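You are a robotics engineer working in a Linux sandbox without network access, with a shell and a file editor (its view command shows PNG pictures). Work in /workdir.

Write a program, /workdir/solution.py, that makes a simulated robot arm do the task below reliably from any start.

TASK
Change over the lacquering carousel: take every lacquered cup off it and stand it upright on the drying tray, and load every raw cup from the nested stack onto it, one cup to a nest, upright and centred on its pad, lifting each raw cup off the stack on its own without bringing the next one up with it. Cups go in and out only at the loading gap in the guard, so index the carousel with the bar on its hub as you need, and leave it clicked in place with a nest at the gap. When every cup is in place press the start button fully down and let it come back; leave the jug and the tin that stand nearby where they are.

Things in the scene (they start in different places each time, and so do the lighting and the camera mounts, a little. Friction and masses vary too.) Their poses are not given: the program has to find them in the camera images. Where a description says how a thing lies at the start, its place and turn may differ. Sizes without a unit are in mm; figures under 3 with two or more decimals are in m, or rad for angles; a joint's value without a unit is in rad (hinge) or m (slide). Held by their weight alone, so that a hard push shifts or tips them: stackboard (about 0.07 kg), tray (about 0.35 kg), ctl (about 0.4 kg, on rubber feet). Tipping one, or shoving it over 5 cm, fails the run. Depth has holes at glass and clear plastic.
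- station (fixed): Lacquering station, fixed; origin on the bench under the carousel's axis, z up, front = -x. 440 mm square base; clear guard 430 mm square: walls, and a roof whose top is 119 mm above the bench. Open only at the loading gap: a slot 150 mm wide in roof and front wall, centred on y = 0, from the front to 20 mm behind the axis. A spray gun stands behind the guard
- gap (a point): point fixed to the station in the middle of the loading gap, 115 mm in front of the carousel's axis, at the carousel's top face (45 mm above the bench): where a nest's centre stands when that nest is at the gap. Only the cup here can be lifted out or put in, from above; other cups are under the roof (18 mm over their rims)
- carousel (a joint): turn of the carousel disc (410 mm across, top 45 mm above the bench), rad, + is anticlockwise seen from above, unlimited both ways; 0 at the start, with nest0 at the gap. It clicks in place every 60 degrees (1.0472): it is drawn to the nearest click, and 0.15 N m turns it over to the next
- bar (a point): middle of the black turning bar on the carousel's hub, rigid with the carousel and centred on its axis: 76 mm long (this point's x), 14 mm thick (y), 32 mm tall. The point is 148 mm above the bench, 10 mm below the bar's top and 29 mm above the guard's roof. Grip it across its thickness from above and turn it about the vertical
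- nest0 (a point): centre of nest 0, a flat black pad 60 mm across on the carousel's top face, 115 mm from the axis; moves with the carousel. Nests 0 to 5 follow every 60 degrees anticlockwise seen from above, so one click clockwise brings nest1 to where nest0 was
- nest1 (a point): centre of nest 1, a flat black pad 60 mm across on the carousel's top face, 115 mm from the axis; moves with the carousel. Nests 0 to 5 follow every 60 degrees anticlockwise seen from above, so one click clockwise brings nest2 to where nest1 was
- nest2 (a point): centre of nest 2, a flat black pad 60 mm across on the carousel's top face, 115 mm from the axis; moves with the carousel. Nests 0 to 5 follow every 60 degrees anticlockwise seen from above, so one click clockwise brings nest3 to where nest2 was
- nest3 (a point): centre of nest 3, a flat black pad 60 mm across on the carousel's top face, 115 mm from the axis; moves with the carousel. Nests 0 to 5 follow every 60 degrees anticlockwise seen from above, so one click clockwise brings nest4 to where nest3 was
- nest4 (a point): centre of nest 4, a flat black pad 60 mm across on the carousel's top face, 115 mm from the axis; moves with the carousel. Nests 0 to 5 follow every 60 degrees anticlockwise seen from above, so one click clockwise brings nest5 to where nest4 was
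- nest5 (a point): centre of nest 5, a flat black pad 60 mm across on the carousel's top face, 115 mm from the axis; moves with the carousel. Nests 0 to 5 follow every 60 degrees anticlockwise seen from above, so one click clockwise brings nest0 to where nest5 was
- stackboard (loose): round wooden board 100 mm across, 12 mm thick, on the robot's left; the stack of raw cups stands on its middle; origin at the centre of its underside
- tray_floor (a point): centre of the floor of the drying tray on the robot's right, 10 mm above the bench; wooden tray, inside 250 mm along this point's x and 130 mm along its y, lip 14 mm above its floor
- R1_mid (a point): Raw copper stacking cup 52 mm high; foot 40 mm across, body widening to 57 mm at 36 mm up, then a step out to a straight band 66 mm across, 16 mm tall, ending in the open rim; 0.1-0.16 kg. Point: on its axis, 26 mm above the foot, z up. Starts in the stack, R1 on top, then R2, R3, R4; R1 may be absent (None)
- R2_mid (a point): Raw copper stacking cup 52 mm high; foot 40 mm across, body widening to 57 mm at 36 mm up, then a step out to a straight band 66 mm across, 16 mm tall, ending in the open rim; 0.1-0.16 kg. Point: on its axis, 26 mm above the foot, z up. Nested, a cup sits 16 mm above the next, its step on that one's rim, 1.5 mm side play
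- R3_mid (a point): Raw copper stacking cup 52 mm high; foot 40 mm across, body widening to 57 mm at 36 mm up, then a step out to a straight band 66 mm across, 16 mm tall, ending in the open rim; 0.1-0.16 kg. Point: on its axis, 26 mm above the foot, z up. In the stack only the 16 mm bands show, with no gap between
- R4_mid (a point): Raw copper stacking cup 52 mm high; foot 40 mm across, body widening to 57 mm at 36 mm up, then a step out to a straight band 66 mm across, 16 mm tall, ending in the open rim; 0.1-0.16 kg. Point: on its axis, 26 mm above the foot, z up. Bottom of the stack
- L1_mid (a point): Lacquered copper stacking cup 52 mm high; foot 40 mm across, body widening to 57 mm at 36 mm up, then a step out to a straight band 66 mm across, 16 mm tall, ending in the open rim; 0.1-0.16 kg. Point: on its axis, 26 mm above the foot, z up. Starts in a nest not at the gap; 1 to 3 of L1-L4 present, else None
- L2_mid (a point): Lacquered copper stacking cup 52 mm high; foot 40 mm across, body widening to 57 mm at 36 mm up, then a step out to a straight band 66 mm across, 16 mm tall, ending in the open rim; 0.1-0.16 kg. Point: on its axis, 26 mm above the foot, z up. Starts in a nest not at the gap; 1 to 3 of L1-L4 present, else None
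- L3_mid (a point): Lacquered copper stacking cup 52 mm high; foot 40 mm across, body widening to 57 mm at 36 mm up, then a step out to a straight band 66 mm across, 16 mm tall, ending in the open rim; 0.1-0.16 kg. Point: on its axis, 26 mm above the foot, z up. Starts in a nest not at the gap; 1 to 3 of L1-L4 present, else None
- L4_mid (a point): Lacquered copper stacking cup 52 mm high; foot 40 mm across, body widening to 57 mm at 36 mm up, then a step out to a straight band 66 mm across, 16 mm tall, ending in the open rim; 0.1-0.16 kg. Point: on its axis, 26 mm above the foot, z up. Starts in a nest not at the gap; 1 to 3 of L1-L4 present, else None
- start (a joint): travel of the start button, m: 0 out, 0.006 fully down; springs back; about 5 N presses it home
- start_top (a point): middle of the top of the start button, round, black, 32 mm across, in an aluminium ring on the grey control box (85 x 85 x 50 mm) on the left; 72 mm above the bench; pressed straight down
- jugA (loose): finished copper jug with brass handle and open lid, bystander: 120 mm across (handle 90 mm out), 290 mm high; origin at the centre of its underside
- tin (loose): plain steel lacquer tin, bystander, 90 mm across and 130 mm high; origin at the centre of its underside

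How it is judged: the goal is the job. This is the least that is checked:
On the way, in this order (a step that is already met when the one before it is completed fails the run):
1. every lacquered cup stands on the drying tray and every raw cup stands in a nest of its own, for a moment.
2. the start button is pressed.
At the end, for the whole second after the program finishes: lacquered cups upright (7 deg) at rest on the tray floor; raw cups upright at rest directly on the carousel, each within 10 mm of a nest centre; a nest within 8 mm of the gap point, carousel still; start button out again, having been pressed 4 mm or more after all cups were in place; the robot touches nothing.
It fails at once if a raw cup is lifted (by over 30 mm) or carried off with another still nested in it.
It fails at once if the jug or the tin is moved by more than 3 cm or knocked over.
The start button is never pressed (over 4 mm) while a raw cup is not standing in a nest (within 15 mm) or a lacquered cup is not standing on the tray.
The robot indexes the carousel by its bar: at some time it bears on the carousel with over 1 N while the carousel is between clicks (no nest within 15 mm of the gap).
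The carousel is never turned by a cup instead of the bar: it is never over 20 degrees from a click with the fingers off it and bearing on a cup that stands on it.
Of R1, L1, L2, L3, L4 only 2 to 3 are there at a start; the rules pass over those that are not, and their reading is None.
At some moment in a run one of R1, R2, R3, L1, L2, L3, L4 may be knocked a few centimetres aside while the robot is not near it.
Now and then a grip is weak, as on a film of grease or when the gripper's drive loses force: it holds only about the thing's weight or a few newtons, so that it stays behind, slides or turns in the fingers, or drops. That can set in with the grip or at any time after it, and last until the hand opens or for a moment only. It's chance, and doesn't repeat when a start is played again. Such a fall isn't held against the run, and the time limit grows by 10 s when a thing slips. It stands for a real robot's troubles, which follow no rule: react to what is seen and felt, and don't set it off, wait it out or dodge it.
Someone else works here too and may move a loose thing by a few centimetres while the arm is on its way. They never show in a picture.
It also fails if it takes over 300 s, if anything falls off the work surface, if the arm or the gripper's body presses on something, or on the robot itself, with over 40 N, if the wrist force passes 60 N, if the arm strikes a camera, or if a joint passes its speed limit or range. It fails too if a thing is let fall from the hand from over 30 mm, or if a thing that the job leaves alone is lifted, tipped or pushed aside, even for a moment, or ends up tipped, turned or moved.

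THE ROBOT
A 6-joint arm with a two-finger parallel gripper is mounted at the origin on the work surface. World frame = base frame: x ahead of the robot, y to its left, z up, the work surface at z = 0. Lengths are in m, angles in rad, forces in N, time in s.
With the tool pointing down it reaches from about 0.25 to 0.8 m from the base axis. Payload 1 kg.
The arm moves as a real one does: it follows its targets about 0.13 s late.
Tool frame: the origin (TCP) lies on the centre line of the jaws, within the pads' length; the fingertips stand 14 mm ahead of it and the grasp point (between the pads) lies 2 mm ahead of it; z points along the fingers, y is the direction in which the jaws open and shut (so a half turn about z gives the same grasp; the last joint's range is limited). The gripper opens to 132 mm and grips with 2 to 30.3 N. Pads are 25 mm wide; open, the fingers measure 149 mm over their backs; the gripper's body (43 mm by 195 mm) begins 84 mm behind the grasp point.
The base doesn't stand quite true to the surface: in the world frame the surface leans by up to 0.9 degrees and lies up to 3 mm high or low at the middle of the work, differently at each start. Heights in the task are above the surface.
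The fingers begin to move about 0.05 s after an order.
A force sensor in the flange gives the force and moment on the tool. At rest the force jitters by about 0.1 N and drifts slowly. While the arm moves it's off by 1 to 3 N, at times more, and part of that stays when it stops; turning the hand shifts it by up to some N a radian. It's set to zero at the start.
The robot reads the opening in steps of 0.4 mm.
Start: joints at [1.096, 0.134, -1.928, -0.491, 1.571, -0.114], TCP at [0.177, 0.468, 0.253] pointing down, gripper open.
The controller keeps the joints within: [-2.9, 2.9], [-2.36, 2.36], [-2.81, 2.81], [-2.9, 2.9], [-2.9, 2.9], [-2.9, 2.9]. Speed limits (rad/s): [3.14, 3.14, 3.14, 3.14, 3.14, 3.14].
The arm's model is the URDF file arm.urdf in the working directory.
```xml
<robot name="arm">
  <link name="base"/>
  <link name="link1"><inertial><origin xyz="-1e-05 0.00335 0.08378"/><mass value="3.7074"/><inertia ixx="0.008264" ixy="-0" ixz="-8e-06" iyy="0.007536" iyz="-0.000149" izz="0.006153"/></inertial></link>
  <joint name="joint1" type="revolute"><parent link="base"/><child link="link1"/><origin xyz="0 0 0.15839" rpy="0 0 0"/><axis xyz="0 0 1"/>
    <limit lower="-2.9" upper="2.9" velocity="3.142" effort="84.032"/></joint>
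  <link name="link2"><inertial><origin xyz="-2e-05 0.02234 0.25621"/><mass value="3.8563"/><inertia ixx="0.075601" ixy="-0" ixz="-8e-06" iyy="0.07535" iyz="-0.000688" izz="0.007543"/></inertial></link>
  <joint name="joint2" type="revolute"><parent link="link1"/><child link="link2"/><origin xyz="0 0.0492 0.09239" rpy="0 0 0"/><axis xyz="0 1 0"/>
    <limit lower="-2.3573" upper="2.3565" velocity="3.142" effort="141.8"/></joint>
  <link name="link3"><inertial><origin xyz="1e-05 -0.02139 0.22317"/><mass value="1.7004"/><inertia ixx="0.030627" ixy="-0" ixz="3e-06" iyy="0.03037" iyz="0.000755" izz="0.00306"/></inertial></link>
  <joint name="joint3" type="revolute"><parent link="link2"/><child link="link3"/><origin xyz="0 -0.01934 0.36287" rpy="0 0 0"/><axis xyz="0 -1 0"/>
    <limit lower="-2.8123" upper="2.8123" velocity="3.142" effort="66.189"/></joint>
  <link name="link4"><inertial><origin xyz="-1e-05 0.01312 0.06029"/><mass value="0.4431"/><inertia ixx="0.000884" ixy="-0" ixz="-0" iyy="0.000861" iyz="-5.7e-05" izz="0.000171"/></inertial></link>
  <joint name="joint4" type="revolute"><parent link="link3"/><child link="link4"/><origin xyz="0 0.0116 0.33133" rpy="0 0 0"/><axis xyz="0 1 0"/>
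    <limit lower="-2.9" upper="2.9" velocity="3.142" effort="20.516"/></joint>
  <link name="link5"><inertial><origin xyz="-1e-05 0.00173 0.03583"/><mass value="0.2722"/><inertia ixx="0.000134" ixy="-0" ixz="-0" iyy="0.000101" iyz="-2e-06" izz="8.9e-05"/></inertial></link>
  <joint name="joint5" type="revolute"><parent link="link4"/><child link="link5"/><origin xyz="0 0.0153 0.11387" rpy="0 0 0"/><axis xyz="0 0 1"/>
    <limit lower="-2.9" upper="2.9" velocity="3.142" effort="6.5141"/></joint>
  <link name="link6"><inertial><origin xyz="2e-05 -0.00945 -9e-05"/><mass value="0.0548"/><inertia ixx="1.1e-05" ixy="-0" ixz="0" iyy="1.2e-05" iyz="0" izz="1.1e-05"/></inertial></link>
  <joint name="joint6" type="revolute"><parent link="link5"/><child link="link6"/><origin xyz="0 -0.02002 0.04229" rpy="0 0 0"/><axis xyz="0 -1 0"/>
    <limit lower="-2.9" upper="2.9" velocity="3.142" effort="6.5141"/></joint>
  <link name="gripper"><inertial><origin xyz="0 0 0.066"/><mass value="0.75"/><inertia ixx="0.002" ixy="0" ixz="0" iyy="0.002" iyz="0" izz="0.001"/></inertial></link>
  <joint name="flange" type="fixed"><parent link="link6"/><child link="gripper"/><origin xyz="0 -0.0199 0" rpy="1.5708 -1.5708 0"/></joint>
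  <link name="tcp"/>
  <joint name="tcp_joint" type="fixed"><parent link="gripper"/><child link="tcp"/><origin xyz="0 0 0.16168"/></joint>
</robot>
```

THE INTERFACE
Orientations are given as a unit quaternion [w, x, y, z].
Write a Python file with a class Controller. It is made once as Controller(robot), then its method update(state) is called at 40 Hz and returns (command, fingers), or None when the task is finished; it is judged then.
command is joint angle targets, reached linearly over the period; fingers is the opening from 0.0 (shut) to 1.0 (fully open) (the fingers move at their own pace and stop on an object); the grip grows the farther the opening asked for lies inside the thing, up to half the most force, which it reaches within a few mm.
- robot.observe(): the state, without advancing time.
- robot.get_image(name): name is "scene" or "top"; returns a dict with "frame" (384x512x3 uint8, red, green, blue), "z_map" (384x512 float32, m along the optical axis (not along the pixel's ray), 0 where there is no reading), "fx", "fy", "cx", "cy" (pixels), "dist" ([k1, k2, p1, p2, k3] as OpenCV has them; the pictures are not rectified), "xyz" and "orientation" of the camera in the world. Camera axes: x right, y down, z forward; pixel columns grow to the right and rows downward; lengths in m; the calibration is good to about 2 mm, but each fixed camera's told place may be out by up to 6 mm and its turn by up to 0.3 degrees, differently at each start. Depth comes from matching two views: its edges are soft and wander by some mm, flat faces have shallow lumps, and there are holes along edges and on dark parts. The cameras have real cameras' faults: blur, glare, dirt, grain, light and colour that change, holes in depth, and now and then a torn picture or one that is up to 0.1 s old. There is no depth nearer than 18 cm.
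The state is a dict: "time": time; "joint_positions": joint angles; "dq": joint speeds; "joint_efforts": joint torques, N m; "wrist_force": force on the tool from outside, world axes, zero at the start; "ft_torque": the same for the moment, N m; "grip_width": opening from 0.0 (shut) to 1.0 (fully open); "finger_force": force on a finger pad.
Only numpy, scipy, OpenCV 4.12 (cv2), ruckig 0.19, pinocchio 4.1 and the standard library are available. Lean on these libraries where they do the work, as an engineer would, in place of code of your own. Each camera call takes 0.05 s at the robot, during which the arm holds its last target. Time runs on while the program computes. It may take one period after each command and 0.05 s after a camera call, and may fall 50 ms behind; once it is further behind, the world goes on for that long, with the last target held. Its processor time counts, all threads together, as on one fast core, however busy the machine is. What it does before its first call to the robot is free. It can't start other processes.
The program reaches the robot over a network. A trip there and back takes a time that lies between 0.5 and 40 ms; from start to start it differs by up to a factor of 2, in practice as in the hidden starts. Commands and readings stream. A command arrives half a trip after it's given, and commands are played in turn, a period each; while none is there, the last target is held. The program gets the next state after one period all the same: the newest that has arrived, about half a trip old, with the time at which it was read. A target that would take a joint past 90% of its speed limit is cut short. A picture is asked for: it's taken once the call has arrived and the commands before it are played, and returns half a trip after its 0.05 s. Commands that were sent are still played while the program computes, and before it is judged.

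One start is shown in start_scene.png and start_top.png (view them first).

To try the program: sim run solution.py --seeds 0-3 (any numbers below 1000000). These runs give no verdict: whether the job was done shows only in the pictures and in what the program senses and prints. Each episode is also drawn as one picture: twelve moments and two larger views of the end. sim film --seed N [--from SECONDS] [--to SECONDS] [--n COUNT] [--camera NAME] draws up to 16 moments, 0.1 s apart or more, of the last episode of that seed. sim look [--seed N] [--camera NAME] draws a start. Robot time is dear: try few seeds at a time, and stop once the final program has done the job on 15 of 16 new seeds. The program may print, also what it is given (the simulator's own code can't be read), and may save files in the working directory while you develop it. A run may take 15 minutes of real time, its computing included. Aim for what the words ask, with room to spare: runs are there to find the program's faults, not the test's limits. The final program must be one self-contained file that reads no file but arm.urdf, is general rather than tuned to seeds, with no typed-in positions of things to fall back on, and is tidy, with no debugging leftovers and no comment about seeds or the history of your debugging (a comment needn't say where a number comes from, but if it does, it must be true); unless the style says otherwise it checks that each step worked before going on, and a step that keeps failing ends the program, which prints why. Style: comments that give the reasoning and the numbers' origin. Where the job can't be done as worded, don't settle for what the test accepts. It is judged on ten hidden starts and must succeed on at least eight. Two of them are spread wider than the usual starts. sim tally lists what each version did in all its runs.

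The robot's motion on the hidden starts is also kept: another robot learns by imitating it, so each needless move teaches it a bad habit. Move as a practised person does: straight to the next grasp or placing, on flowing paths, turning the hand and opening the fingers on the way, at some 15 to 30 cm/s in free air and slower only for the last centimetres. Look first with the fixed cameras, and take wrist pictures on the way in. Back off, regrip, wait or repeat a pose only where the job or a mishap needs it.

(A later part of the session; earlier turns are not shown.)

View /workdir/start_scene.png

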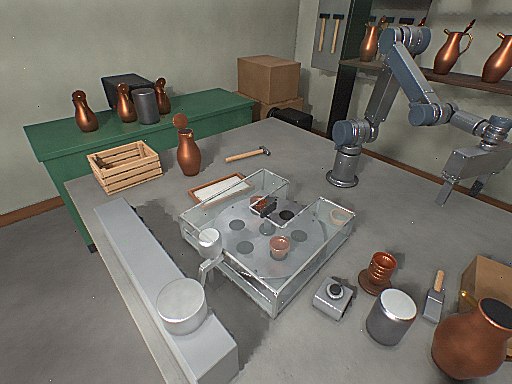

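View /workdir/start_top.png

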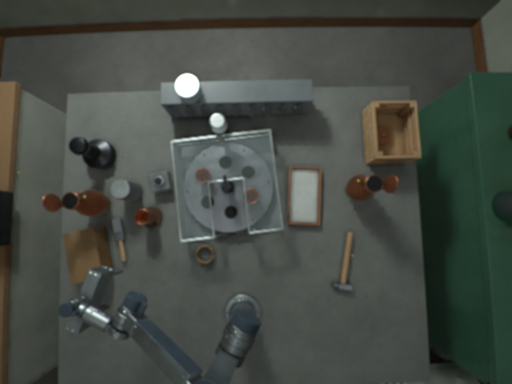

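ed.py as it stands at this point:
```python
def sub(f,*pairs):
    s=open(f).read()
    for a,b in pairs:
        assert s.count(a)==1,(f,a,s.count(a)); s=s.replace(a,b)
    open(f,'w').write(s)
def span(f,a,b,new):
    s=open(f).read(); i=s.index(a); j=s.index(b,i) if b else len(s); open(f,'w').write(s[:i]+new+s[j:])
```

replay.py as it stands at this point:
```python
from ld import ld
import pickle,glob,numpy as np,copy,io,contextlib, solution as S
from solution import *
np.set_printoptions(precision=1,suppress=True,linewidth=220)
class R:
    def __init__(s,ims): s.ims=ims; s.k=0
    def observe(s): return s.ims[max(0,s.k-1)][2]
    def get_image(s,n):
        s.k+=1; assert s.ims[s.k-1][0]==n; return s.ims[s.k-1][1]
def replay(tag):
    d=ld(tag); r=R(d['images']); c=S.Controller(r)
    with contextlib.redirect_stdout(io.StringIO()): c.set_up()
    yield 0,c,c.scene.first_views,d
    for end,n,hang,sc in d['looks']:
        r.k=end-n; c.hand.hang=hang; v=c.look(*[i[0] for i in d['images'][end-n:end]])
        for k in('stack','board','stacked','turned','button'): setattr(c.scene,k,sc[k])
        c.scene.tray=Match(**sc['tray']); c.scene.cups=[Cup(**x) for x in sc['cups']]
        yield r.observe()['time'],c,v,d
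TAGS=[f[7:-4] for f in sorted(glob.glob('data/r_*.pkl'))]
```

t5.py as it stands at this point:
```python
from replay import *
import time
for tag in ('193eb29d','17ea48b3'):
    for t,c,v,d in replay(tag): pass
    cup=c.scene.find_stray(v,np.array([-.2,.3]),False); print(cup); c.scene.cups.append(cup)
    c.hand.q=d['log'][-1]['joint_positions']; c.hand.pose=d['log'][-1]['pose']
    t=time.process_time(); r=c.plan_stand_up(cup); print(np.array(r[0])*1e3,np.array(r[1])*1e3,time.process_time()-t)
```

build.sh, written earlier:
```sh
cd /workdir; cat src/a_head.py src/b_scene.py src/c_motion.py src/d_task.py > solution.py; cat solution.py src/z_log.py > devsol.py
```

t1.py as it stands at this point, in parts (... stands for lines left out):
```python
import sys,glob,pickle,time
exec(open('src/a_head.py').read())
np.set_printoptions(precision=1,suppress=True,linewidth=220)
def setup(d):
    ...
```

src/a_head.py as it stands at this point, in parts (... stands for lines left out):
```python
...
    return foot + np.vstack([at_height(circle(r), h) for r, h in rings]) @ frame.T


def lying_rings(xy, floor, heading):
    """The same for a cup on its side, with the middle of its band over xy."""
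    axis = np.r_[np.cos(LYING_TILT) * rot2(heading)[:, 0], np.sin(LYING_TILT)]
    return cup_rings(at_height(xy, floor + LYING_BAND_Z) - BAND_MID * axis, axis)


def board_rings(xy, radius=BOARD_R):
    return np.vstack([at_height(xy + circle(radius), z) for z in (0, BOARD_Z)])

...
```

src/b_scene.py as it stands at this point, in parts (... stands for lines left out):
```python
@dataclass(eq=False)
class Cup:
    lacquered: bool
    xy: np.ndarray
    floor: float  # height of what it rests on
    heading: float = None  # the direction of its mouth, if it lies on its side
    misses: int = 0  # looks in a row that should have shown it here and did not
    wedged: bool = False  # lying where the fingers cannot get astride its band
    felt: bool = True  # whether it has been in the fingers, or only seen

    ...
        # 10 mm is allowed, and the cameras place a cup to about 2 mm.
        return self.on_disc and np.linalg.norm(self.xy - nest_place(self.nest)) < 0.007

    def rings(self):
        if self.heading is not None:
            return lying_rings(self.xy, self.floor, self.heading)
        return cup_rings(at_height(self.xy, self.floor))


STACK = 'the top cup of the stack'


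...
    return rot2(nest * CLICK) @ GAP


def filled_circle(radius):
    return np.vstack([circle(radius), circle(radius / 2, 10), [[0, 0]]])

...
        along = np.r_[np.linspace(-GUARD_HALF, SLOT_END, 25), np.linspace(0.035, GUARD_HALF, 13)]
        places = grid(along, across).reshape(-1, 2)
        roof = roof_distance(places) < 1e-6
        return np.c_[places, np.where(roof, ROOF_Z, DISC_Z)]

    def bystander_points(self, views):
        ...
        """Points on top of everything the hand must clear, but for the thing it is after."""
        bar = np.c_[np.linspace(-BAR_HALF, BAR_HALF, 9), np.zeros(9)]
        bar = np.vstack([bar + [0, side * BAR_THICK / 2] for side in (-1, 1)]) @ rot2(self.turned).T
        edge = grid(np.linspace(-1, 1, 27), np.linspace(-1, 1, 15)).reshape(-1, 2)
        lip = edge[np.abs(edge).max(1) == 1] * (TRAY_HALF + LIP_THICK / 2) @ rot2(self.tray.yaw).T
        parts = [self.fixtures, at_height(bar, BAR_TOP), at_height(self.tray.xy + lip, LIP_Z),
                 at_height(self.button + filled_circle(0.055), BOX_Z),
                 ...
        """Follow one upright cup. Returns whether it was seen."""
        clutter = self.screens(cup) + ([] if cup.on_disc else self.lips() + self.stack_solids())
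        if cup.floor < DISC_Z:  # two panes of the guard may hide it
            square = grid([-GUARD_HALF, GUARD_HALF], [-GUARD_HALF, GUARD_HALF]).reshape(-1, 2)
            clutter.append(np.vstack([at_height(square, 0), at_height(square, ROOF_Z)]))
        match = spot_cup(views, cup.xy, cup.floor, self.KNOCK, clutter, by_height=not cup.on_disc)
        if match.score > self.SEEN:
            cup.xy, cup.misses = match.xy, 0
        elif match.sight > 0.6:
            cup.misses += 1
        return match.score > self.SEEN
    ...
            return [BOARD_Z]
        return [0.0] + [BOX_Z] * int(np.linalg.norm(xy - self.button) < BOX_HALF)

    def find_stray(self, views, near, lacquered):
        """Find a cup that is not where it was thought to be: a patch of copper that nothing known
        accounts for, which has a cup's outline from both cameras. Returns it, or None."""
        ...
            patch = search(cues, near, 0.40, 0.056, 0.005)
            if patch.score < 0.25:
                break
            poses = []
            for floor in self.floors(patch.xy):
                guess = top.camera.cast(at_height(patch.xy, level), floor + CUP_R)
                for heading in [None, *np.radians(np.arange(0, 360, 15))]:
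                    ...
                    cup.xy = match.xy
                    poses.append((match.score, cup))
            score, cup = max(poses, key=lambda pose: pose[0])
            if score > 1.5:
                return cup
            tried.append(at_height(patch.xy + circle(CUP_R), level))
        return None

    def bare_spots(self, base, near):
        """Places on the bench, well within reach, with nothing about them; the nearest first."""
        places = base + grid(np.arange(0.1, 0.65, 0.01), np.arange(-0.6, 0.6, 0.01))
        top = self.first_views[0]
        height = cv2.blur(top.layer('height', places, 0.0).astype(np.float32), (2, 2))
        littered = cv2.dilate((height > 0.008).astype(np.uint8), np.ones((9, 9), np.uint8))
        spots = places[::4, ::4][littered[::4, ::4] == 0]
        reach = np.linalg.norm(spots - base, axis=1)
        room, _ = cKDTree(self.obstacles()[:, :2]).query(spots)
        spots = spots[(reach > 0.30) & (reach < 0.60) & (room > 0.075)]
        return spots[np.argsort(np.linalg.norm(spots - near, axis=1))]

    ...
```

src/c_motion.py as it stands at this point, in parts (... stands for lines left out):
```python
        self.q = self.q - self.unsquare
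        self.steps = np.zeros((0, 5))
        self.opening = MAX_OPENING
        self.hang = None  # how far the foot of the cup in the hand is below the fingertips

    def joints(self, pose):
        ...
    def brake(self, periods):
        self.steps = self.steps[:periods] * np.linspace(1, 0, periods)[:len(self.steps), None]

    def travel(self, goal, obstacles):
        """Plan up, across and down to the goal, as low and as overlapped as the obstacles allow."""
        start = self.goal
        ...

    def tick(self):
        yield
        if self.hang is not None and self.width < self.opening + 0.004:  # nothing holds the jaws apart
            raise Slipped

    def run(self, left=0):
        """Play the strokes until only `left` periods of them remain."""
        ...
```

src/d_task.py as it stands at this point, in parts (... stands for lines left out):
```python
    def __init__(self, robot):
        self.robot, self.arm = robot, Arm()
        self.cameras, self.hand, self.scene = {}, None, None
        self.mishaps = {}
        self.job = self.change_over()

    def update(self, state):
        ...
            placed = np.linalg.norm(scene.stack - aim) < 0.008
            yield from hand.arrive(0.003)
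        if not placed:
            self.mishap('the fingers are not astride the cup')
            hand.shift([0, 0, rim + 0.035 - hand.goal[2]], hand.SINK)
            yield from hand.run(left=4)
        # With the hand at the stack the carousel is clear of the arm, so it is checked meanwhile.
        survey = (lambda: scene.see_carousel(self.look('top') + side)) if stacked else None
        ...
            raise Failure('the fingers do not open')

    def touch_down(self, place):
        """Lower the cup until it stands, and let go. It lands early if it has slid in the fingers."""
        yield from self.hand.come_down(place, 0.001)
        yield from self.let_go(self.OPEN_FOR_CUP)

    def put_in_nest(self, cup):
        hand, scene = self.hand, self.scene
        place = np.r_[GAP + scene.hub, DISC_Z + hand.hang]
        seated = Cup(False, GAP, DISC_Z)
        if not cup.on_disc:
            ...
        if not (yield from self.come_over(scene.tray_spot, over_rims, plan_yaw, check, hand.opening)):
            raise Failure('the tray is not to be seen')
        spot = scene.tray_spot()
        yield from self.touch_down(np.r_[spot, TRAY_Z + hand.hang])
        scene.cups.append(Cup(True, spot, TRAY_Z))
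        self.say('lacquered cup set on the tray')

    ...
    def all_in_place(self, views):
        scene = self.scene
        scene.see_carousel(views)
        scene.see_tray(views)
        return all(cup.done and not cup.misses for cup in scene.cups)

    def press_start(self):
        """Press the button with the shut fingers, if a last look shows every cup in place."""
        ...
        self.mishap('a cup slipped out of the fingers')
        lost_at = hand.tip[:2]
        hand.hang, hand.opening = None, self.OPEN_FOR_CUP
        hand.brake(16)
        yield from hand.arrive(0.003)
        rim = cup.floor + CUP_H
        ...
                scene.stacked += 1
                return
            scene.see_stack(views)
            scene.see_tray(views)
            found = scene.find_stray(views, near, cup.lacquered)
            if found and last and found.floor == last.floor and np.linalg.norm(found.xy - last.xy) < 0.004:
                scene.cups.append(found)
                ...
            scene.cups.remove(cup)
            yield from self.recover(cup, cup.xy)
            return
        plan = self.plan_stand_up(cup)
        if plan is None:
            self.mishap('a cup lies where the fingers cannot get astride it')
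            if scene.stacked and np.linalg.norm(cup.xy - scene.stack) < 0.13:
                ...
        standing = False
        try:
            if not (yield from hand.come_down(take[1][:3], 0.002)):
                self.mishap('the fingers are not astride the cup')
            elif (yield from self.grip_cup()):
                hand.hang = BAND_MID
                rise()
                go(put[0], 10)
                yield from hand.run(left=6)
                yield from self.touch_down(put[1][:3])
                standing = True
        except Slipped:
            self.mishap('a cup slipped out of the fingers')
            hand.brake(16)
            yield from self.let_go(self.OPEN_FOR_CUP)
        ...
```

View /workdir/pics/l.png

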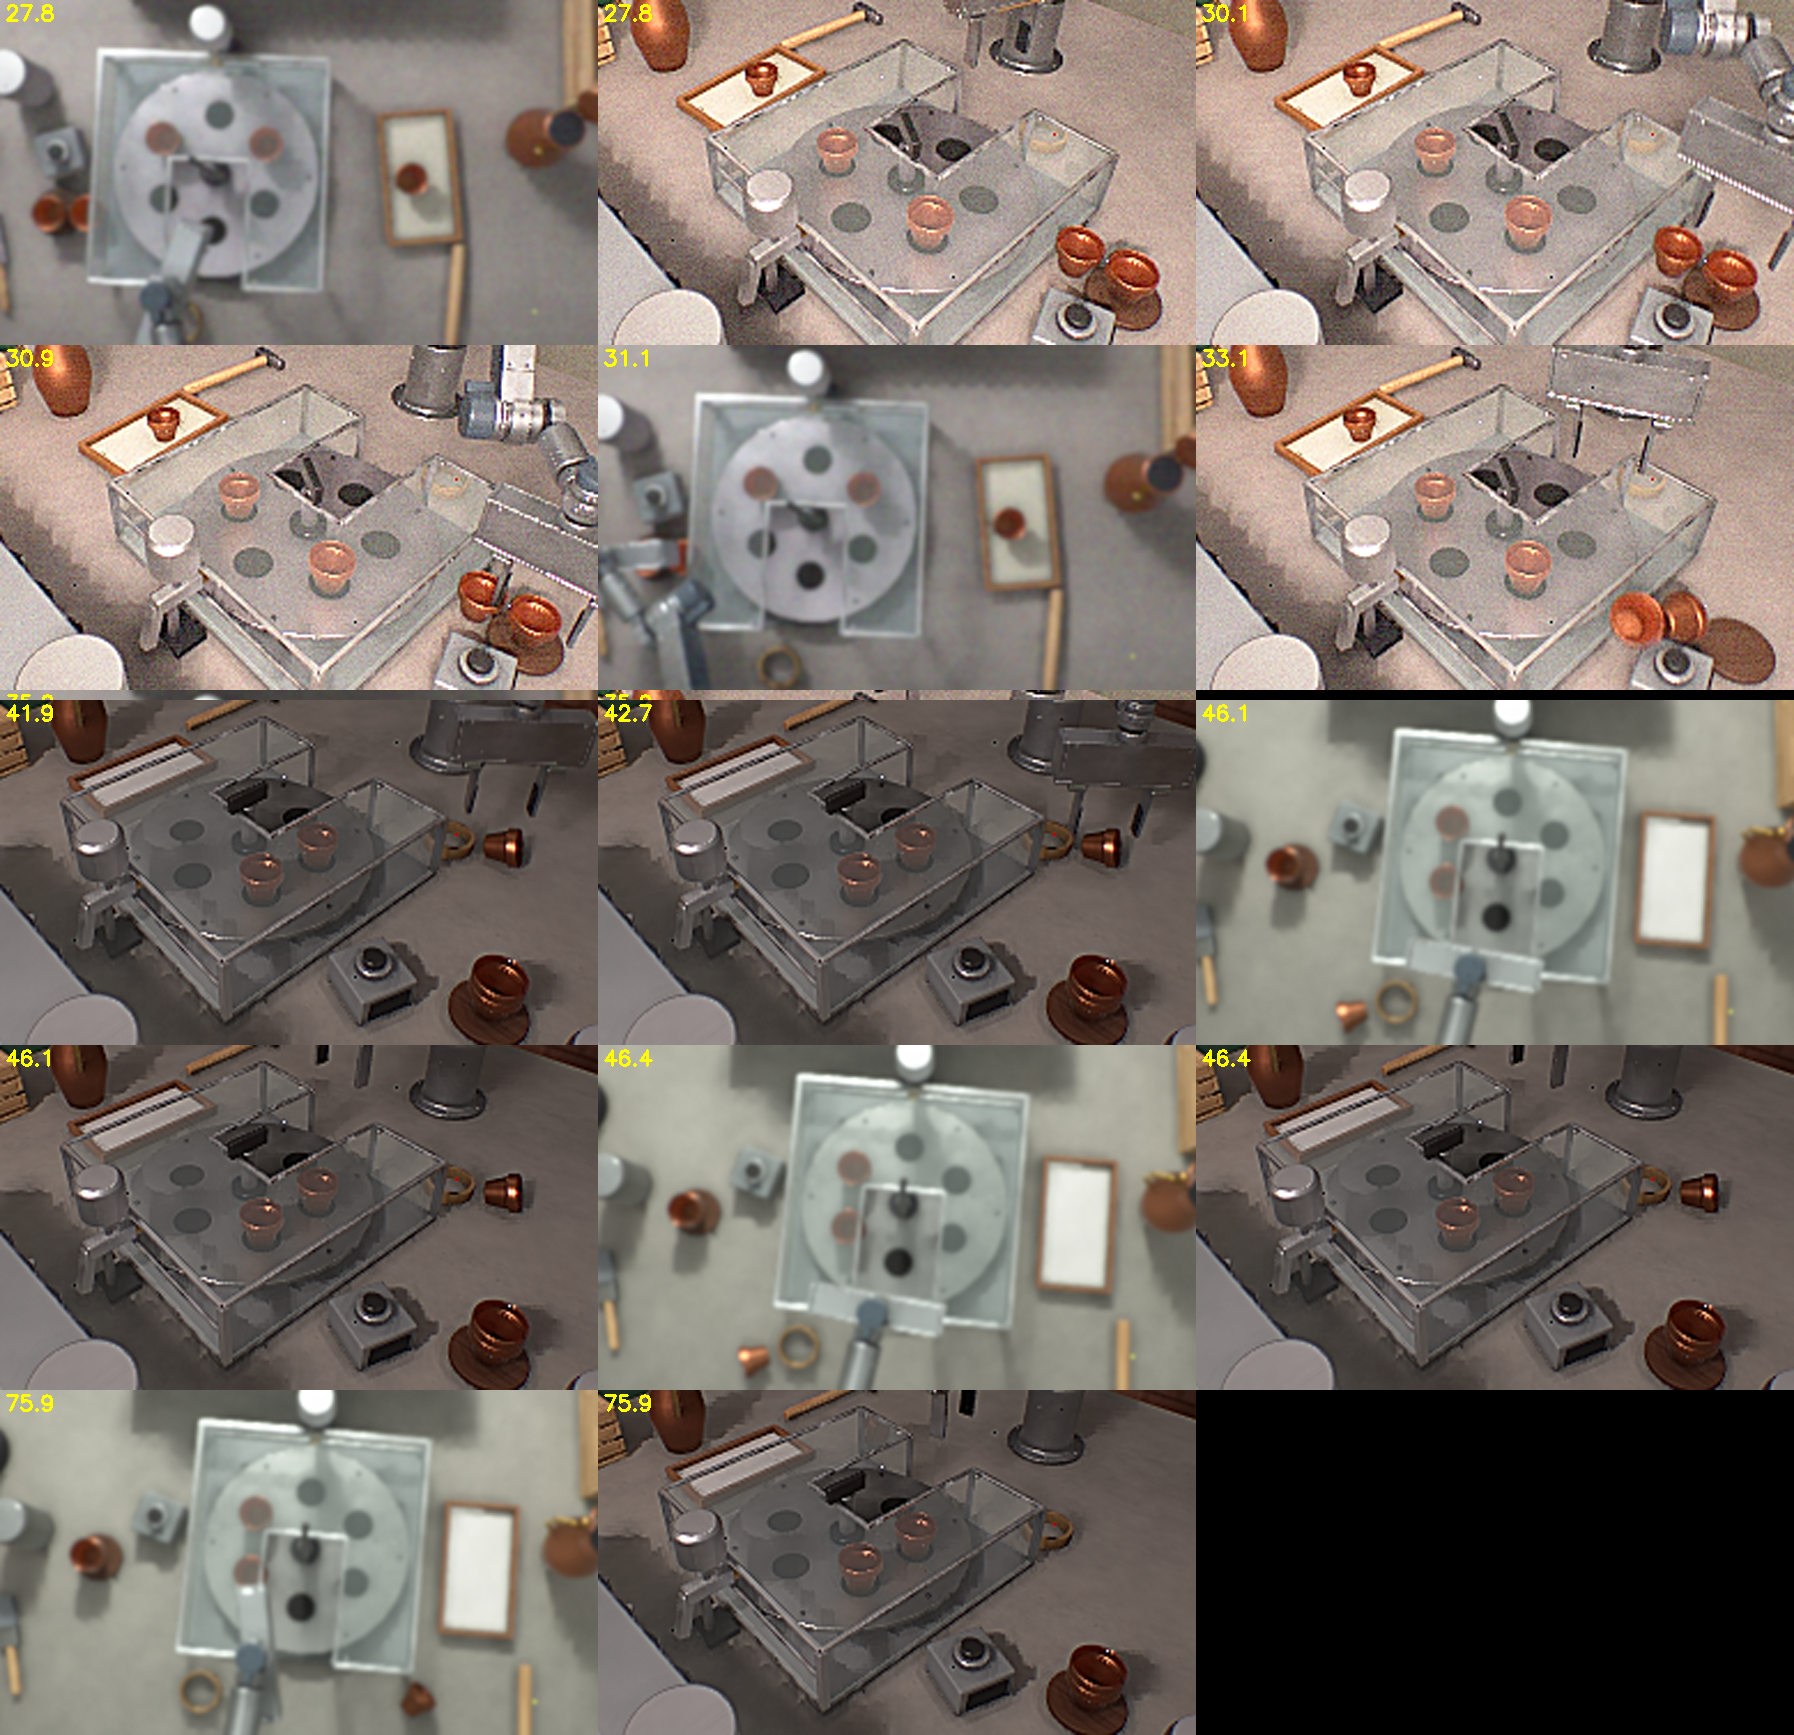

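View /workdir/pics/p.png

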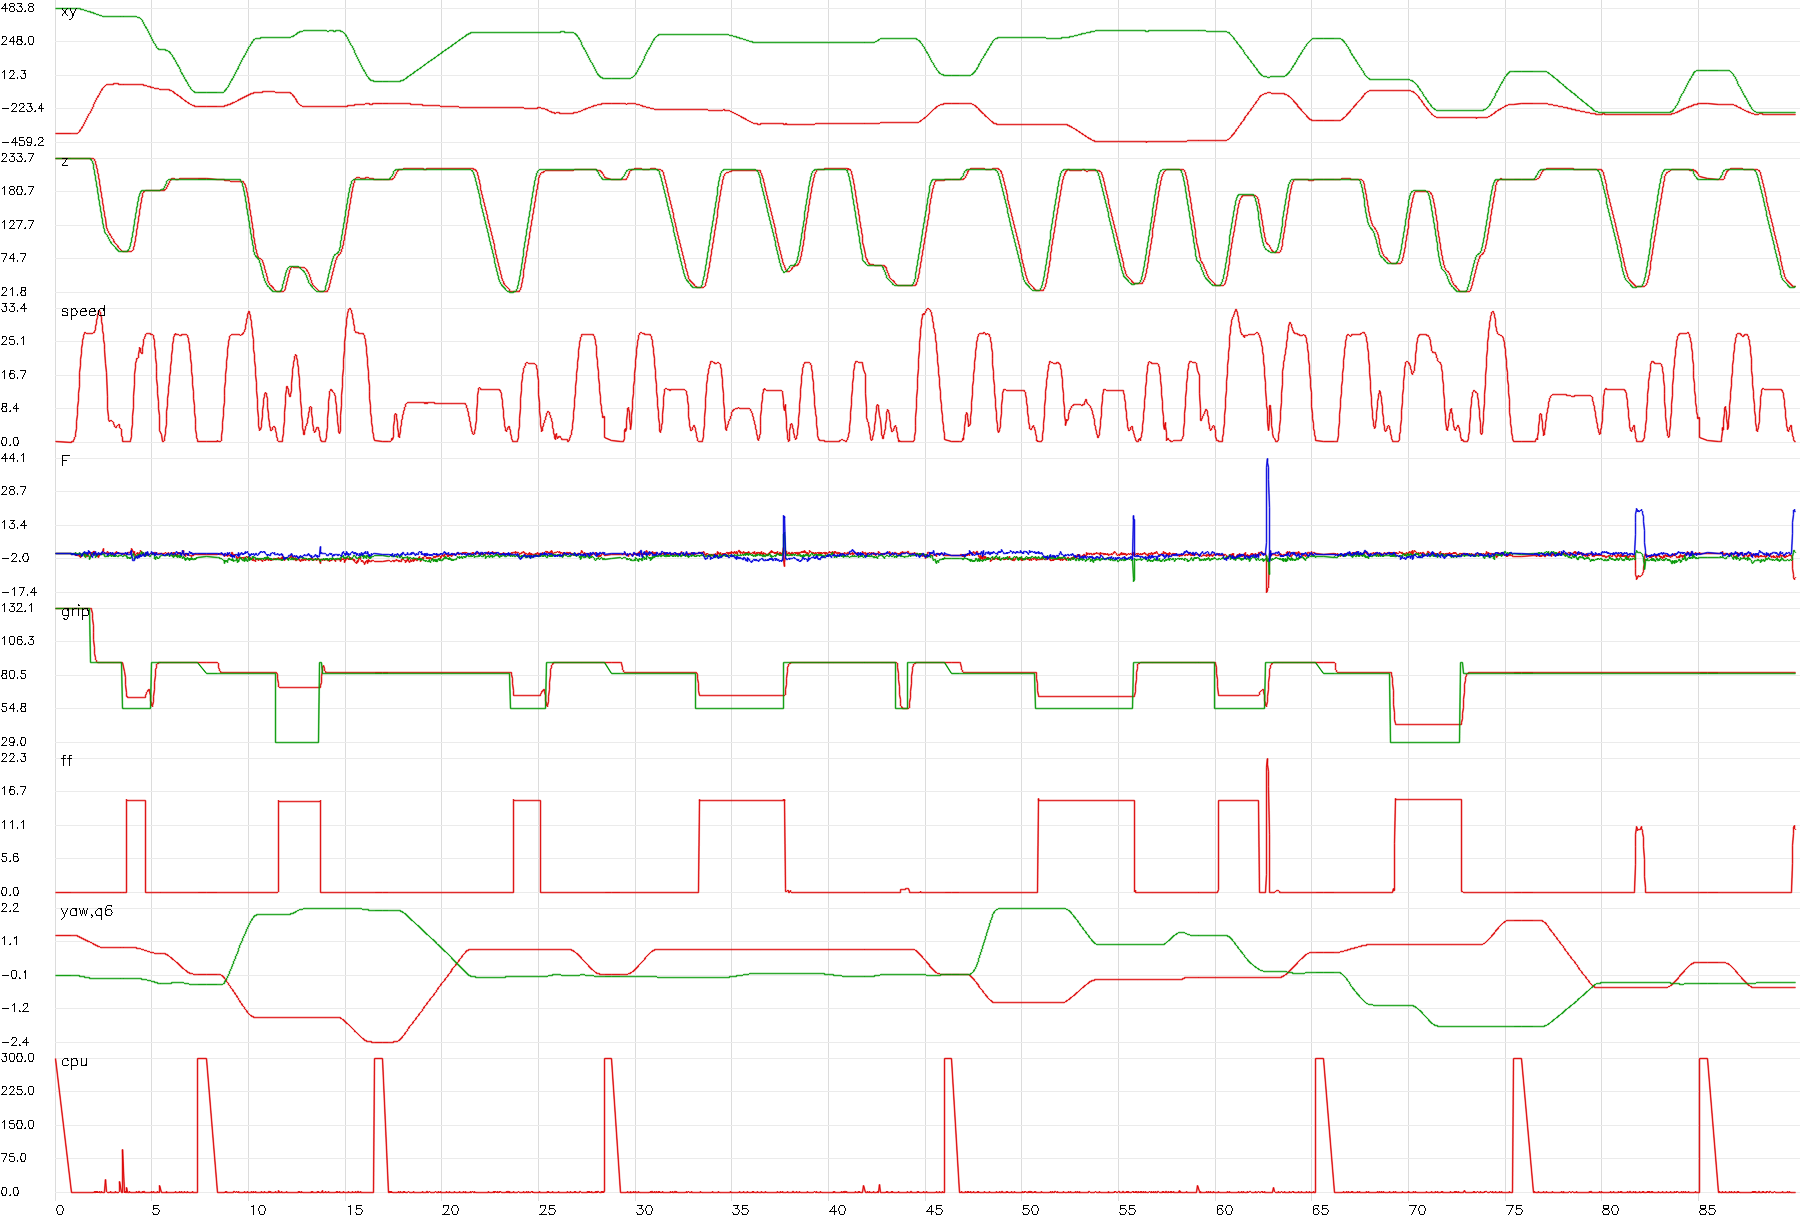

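```bash
cd /workdir; python3 - <<'E'
from ed import *
span('src/a_head.py','def lying_rings','def board_rings','')
sub('src/b_scene.py',
('''    def rings(self):
        if self.heading is not None:
            return lying_rings(self.xy, self.floor, self.heading)
        return cup_rings(at_height(self.xy, self.floor))
''','''    def stance(self):
        """The centre of its foot and the direction of its axis."""
        if self.heading is None:
            return at_height(self.xy, self.floor), np.array([0, 0, 1.0])
        axis = np.r_[np.cos(LYING_TILT) * rot2(self.heading)[:, 0], np.sin(LYING_TILT)]
        return at_height(self.xy, self.floor + LYING_BAND_Z) - BAND_MID * axis, axis

    def rings(self):
        return cup_rings(*self.stance())
'''),
("    xy: np.ndarray\n    floor","    xy: np.ndarray  # of the middle of its band\n    floor"),
("    wedged: bool","    jolted: bool = False  # knocked or badly landed, so it may have tipped over\n    wedged: bool"),
('''            square = grid([-GUARD_HALF, GUARD_HALF], [-GUARD_HALF, GUARD_HALF]).reshape(-1, 2)
            clutter.append(np.vstack([at_height(square, 0), at_height(square, ROOF_Z)]))
''','''            clutter.append(GUARD_CORNERS)
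'''),
("            cup.xy, cup.misses = match.xy, 0\n","            cup.jolted |= bool(np.linalg.norm(match.xy - cup.xy) > 0.010)\n            cup.xy, cup.misses = match.xy, 0\n"),
("STACK = 'the","GUARD_CORNERS = np.array(list(itertools.product(*[(-GUARD_HALF, GUARD_HALF)] * 2, (0, ROOF_Z))))\nSTACK = 'the"),
('''        return np.c_[places, np.where(roof, ROOF_Z, DISC_Z)]''','''        # The base and its fittings stick out beyond the walls; they are no higher than the disc.
        skirt = (GUARD_HALF + 0.012) * outline(40, 40)
        return np.vstack([np.c_[places, np.where(roof, ROOF_Z, DISC_Z)], at_height(skirt, 0.035)])'''),
('''        edge = grid(np.linspace(-1, 1, 27), np.linspace(-1, 1, 15)).reshape(-1, 2)
        lip = edge[np.abs(edge).max(1) == 1] * (TRAY_HALF''','''        lip = outline(27, 15) * (TRAY_HALF'''),
('''def filled_circle(''','''def outline(along, across):
    """Points round the square from -1 to 1, so many to a side."""
    places = grid(np.linspace(-1, 1, along), np.linspace(-1, 1, across)).reshape(-1, 2)
    return places[np.abs(places).max(1) == 1]


def filled_circle('''),
('''        places = base + grid(np.arange(0.1, 0.65, 0.01), np.arange(-0.6, 0.6, 0.01))
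        top = self.first_views[0]
        height = cv2.blur(top.layer('height', places, 0.0).astype(np.float32), (2, 2))
        littered = cv2.dilate((height > 0.008).astype(np.uint8), np.ones((9, 9), np.uint8))
        spots = places[::4, ::4][littered[::4, ::4] == 0]
''','''        places = base + grid(np.arange(0.1, 0.65, 0.005), np.arange(-0.6, 0.6, 0.005))
        height, red = (self.first_views[0].layer(feature, places, 0.0) for feature in ('height', 'red'))
        height = cv2.blur(np.nan_to_num(height), (3, 3))
        bare = (height < 0.008) & (red < np.nanmedian(red) + 0.07)  # low things are mostly wooden
        spots = places[::8, ::8][cv2.erode(bare.astype(np.uint8), np.ones((23, 23), np.uint8))[::8, ::8] > 0]
'''),
("(room > 0.075)","(room > 0.085)"))
span('src/b_scene.py','            poses = []\n            for floor','            if score > 1.5','''            score, cup = max((self.best_pose(views, Cup(lacquered, top.camera.cast(
                at_height(patch.xy, level), floor + CUP_R), floor)) for floor in self.floors(patch.xy)),
                key=lambda pose: pose[0])
''')
sub('src/b_scene.py',
('''    def find_stray(''','''    def best_pose(self, views, cup):
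        """Try a cup upright and on its side at every heading, near where it is thought to be.
        Returns the best score, from outlines and from depth points on its wall, and that cup."""
        clutter = self.screens(cup) + self.lips() + self.stack_solids()
        clutter += [GUARD_CORNERS] * (cup.floor < DISC_Z)
        points = np.vstack([view.cloud(cup.xy, 0.055, cup.floor + 0.075) for view in views])
        points = points[points[:, 2] > cup.floor + 0.016]
        poses = []
        for heading in [None, *np.radians(np.arange(0, 360, 15))]:
            trial = Cup(cup.lacquered, cup.xy, cup.floor, heading)
            match = search([copper_cue(view, cup.xy, 0.03, cup.floor + CUP_R, trial.rings(), clutter)
                            for view in views], cup.xy, 0.03, 0.081, 0.003)
            trial.xy = match.xy
            foot, axis = trial.stance()
            height = (points - foot) @ axis
            radius = np.linalg.norm(points - foot - np.outer(height, axis), axis=1)
            on_wall = np.exp(-(wall_distance(radius, height) / 0.004) ** 2).sum() / max(len(points), 60)
            poses.append((match.score + 3 * on_wall, trial))
        return max(poses, key=lambda pose: pose[0])

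    def check_upright(self, views):
        """Make sure of the cups on the tray that may have tipped over; those under the roof can't."""
        for i, cup in enumerate(self.cups):
            if cup.jolted and cup.on_tray and not cup.misses:
                self.cups[i] = self.best_pose(views, cup)[1]

    def find_stray('''),
("if score > 1.5:\n                return cup","if score > 1.8:\n                return cup"))
sub('src/c_motion.py',
('''        yield
        if self.hang is not None and self.width < self.opening + 0.004:  # nothing holds the jaws apart
            raise Slipped''','''        yield
        self.idle_pads = self.idle_pads + 1 if self.state['finger_force'] < 0.1 else 0
        if self.hang is not None and (self.idle_pads >= 3 or self.width < self.opening + 0.004):
            raise Slipped'''),
("        self.hang = None  #","        self.idle_pads = 0  # periods in a row with no force on the pads\n        self.hang = None  #"),
('''    def travel(self''','''    def abandon(self):
        """Stop after losing a cup: smoothly sideways, but at once downwards, where the cup may be."""
        self.brake(16)
        self.steps[3:, 2] = np.maximum(self.steps[3:, 2], 0)

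    def travel(self'''))
s=open('src/d_task.py').read().replace("hand.brake(16)","hand.abandon()"); open('src/d_task.py','w').write(s)
sub('src/d_task.py',
('''It lands early if it has slid in the fingers."""
        yield from self.hand.come_down(place, 0.001)
        yield from self.let_go(self.OPEN_FOR_CUP)
''','''It lands early if it has slid in the
        fingers or met something else; returns whether it landed where it should."""
        yield from self.hand.come_down(place, 0.001)
        in_time = self.hand.tip[2] < place[2] + 0.006
        yield from self.let_go(self.OPEN_FOR_CUP)
        return in_time
'''),
('''        yield from self.touch_down(np.r_[spot, TRAY_Z + hand.hang])
        scene.cups.append(Cup(True, spot, TRAY_Z))''','''        in_time = yield from self.touch_down(np.r_[spot, TRAY_Z + hand.hang])
        scene.cups.append(Cup(True, spot, TRAY_Z, jolted=not in_time))'''),
('''                yield from self.touch_down(put[1][:3])
                standing = True
''','''                standing = yield from self.touch_down(put[1][:3])
'''),
("        scene.see_tray(views)\n        return all(","        scene.see_tray(views)\n        scene.check_upright(views)\n        return all("),
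('''        plan = self.plan_stand_up(cup)
''','''        # Where the fingers have just met something unseen, the same grasp is not tried again.
        plan = None if self.obstructed else self.plan_stand_up(cup)
        self.obstructed = False
'''),
('''                self.mishap('the fingers are not astride the cup')
            elif''','''                self.mishap('the fingers are not astride the cup')
                self.obstructed = True
            elif'''),
("        self.mishaps = {}\n","        self.mishaps, self.obstructed = {}, False\n"))
E
sh build.sh; cat > t5.py <<'E'
from replay import *
import time
for tag,ts,lq in (('1ba60065',(8.4,27.8),0),('17ea48b3',(7.8,16.9,28.8,46.4,65.6,75.8),0),('193eb29d',(7.3,36,50.8),0),('1aedc501',(22.3,),0)):
    for t,c,v,d in replay(tag):
        if len(v)==2 and any(abs(t-x)<.2 for x in ts):
            t0=time.process_time(); cup=c.scene.find_stray(v,np.array([-.2,0]),False)
            print(tag,t,cup and (cup.xy*1e3,cup.floor,cup.heading and round(np.degrees(cup.heading)),round(c.scene.best_pose(v,cup)[0],2)),'%.2f'%(time.process_time()-t0))
    s=c.scene.bare_spots(c.arm.base.translation[:2],np.zeros(2)); print(len(s),(s[:8]*1e3).round().tolist())
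E
export OMP_NUM_THREADS=1 OPENBLAS_NUM_THREADS=1; python3 t5.py;  sim run devsol.py --seeds 9-14
```

```text
1ba60065 8.5 (array([-147.3,  263.1]), 0.0, 135, np.float64(2.95)) 0.67
1ba60065 27.8917 (array([   2.7, -385.5]), 0.01, None, np.float64(6.45)) 0.60
39 [[-342.0, 192.0], [-222.0, -328.0], [-302.0, 272.0], [-342.0, 232.0], [-262.0, -328.0], [-382.0, 192.0], [-222.0, -368.0], [-302.0, 312.0]]
17ea48b3 7.9417 (array([-116.4,  265.9]), 0.0, 225, np.float64(7.1)) 0.66
17ea48b3 17.0333 (array([-217. ,  312.8]), 0.0, 225, np.float64(7.85)) 0.63
17ea48b3 28.9 (array([-231.4,  299. ]), 0.0, 225, np.float64(7.74)) 0.51
17ea48b3 46.4667 (array([-339.7,  280.8]), 0.0, 120, np.float64(6.46)) 0.53
17ea48b3 65.7417 (array([-85.1, -28. ]), 0.045, 330, np.float64(5.4)) 0.53
17ea48b3 75.95 (array([-264. , -251.7]), 0.0, 330, np.float64(4.56)) 0.51
49 [[-169.0, 323.0], [-209.0, 323.0], [-249.0, -317.0], [-329.0, -237.0], [-249.0, 323.0], [-209.0, 363.0], [-289.0, -317.0], [-329.0, -277.0]]
193eb29d 7.4333 (array([-214.6,  305.9]), 0.0, 285, np.float64(6.57)) 0.65
193eb29d 36.1417 (array([ -87.2, -164. ]), 0.119, 300, np.float64(6.31)) 0.90
193eb29d 50.8833 (array([-304.1, -267.8]), 0.0, None, np.float64(4.16)) 0.51
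22 [[-339.0, -147.0], [-419.0, -267.0], [-419.0, -307.0], [-459.0, -267.0], [-379.0, 373.0], [-419.0, 333.0], [-379.0, -387.0], [-459.0, 293.0]]
1aedc501 22.4083 (array([-52.6, -46.9]), 0.045, None, np.float64(3.25)) 0.58
57 [[-344.0, -125.0], [-344.0, -165.0], [-344.0, -205.0], [-264.0, 315.0], [-304.0, -285.0], [-224.0, 355.0], [-344.0, -245.0], [-384.0, -205.0]]
seed 9: ran (47.79 s, 1.43 s of it while the program computed)
  peaks (forces smoothed over 0.04 s; joint_speed as a share of its limit): {'wrist_N': 23.5, 'joint_speed': 0.51}; upsets: ['tray was moved 22 mm at 14.4 s', 'L2 knocked at 43.2 s']
  printed:
       0.3 s  3 raw cups, 2 lacquered
       6.7 s  raw cup set in a nest
      10.3 s  carousel turned by -1 clicks
      14.7 s  the thing under the hand has moved
      16.8 s  lacquered cup set on the tray
      24.5 s  raw cup set in a nest
      28.2 s  carousel turned by -1 clicks
      34.1 s  lacquered cup set on the tray
      41.7 s  raw cup set in a nest
      45.5 s  button: 10.4 N at 65.7
      46.2 s  finished
    tag 1a0396d3
    cups [(False, [58.5, 98.5], 0.045, 0, [1.0, -1.1]), (True, [-284.6, -347.6], 0.01, 0, False), (False, [-58.0, 98.8], 0.045, 0, [-0.5, -0.8]), (True, [-379.0, -312.3], 0.01, 0, False), (False, [-115.3, 0.6], 0.045, 0, [-0.3, 0.6])]
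seed 10: ran (47.58 s, 1.27 s of it while the program computed)
  peaks (forces smoothed over 0.04 s; joint_speed as a share of its limit): {'wrist_N': 30.9, 'joint_speed': 0.41}; upsets: ['R3 knocked at 17.9 s']
  printed:
       0.3 s  3 raw cups, 2 lacquered
       6.8 s  raw cup set in a nest
      10.4 s  carousel turned by -1 clicks
      16.2 s  lacquered cup set on the tray
      23.9 s  raw cup set in a nest
      28.4 s  carousel turned by 2 clicks
      34.2 s  lacquered cup set on the tray
      41.7 s  raw cup set in a nest
      45.3 s  button: 12.4 N at 66.1
      46.0 s  finished
    tag 1b9a48fe
    cups [(False, [-58.6, -101.6], 0.045, 0, [-1.1, -2.0]), (True, [-45.0, -372.7], 0.01, 0, False), (False, [57.8, -100.0], 0.045, 0, [0.3, -0.4]), (True, [-121.5, -375.3], 0.01, 0, False), (False, [-114.7, -2.6], 0.045, 0, [0.3, -2.6])]
seed 11: ran (63.15 s, 1.09 s of it while the program computed)
  peaks (forces smoothed over 0.04 s; joint_speed as a share of its limit): {'wrist_N': 22.68, 'joint_speed': 0.41}; upsets: ['L2 knocked at 25.6 s']
  printed:
       0.3 s  4 raw cups, 2 lacquered
       6.8 s  raw cup set in a nest
      10.5 s  carousel turned by 1 clicks
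      16.5 s  lacquered cup set on the tray
      24.9 s  raw cup set in a nest
      29.4 s  carousel turned by -2 clicks
      36.4 s  raw cup set in a nest
      40.1 s  carousel turned by -1 clicks
      46.8 s  lacquered cup set on the tray
      55.2 s  raw cup set in a nest
      57.6 s  the thing under the hand has moved
      58.5 s  the thing under the hand has moved
      60.9 s  button: 12.9 N at 66.4
      61.5 s  finished
    tag 189a23c3
    cups [(False, [61.4, 98.3], 0.045, 0, [3.9, -1.3]), (True, [-26.7, -405.7], 0.01, 0, False), (False, [115.0, -0.7], 0.045, 0, [-0.0, -0.7]), (False, [-57.0, 96.2], 0.045, 0, [0.5, -3.4]), (True, [-107.7, -419.2], 0.01, 0, False), (False, [-113.8, -0.4], 0.045, 0, [1.2, -0.4])]
seed 12: ran (59.73 s, 1.16 s of it while the program computed)
  peaks (forces smoothed over 0.04 s; joint_speed as a share of its limit): {'wrist_N': 22.14, 'joint_speed': 0.46}; upsets: ['R3 knocked at 16.7 s']
  printed:
       0.4 s  3 raw cups, 3 lacquered
       6.3 s  raw cup set in a nest
       9.9 s  carousel turned by 1 clicks
      16.1 s  lacquered cup set on the tray
      23.8 s  raw cup set in a nest
      27.5 s  carousel turned by 1 clicks
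      33.7 s  lacquered cup set on the tray
      41.4 s  raw cup set in a nest
      46.0 s  carousel turned by 2 clicks
      52.2 s  lacquered cup set on the tray
      57.4 s  button: 11.1 N at 66.3
      58.1 s  finished
    tag 190e99c3
    cups [(False, [59.9, 99.1], 0.045, 0, [2.4, -0.5]), (True, [-129.3, -481.6], 0.01, 0, False), (False, [117.2, -0.6], 0.045, 0, [2.2, -0.6]), (True, [-210.2, -488.8], 0.01, 0, False), (False, [58.1, -100.2], 0.045, 0, [0.6, -0.6]), (True, [-45.5, -470.9], 0.01, 0, False)]
seed 13: ran (70.53 s, 1.42 s of it while the program computed)
  peaks (forces smoothed over 0.04 s; joint_speed as a share of its limit): {'wrist_N': 28.96, 'joint_speed': 0.52}; upsets: ['tray was moved 32 mm at 13.5 s', 'R1 knocked at 53.3 s']
  printed:
       0.4 s  4 raw cups, 2 lacquered
       6.3 s  raw cup set in a nest
      10.0 s  carousel turned by 1 clicks
      14.4 s  the thing under the hand has moved
      16.5 s  lacquered cup set on the tray
      23.7 s  raw cup set in a nest
      28.3 s  carousel turned by -2 clicks
      34.2 s  raw cup set in a nest
      37.9 s  carousel turned by -1 clicks
      43.8 s  lacquered cup set on the tray
      51.1 s  raw cup set in a nest
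      54.6 s  button: 13.4 N at 65.7
      60.9 s  carousel turned by 2 clicks
      64.9 s  raw cup set in a nest
      68.2 s  button: 11.4 N at 65.7
      68.9 s  finished
    tag 1b565bfd
    cups [(True, [-75.8, -382.4], 0.01, 0, False), (False, [-55.8, 99.8], 0.045, 0, [1.7, 0.2]), (False, [-57.7, -98.8], 0.045, 0, [-0.2, 0.7]), (True, [-154.7, -392.2], 0.01, 0, False), (False, [58.0, -100.3], 0.045, 0, [0.5, -0.7]), (False, [-113.7, -0.4], 0.045, 0, [1.3, -0.4])]
seed 14: ran (57.76 s, 1.39 s of it while the program computed)
  peaks (forces smoothed over 0.04 s; joint_speed as a share of its limit): {'wrist_N': 26.48, 'joint_speed': 0.5}; upsets: ['L2 knocked at 52.5 s']
  printed:
       0.4 s  4 raw cups, 2 lacquered
       6.5 s  raw cup set in a nest
      10.2 s  carousel turned by -1 clicks
      16.6 s  raw cup set in a nest
      20.4 s  carousel turned by -1 clicks
      26.2 s  lacquered cup set on the tray
      33.9 s  raw cup set in a nest
      38.4 s  carousel turned by -2 clicks
      44.3 s  lacquered cup set on the tray
      51.8 s  raw cup set in a nest
      55.5 s  button: 10.3 N at 65.2
      56.1 s  finished
    tag 19f730a9
    cups [(False, [55.8, -100.7], 0.045, 0, [-1.7, -1.1]), (False, [115.4, 1.0], 0.045, 0, [0.4, 1.0]), (True, [-210.9, -355.9], 0.01, 0, False), (False, [55.9, 100.1], 0.045, 0, [-1.6, 0.5]), (True, [-274.4, -357.0], 0.01, 0, False), (False, [-115.0, -0.1], 0.045, 0, [0.0, -0.1])]
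seed 9 drawn, picture: /workdir/pics/film_40_9.png
seed 10 drawn, picture: /workdir/pics/film_40_10.png
seed 11 drawn, picture: /workdir/pics/film_40_11.png
seed 12 drawn, picture: /workdir/pics/film_40_12.png
seed 13 drawn, picture: /workdir/pics/film_40_13.png
seed 14 drawn, picture: /workdir/pics/film_40_14.png
6 run
```

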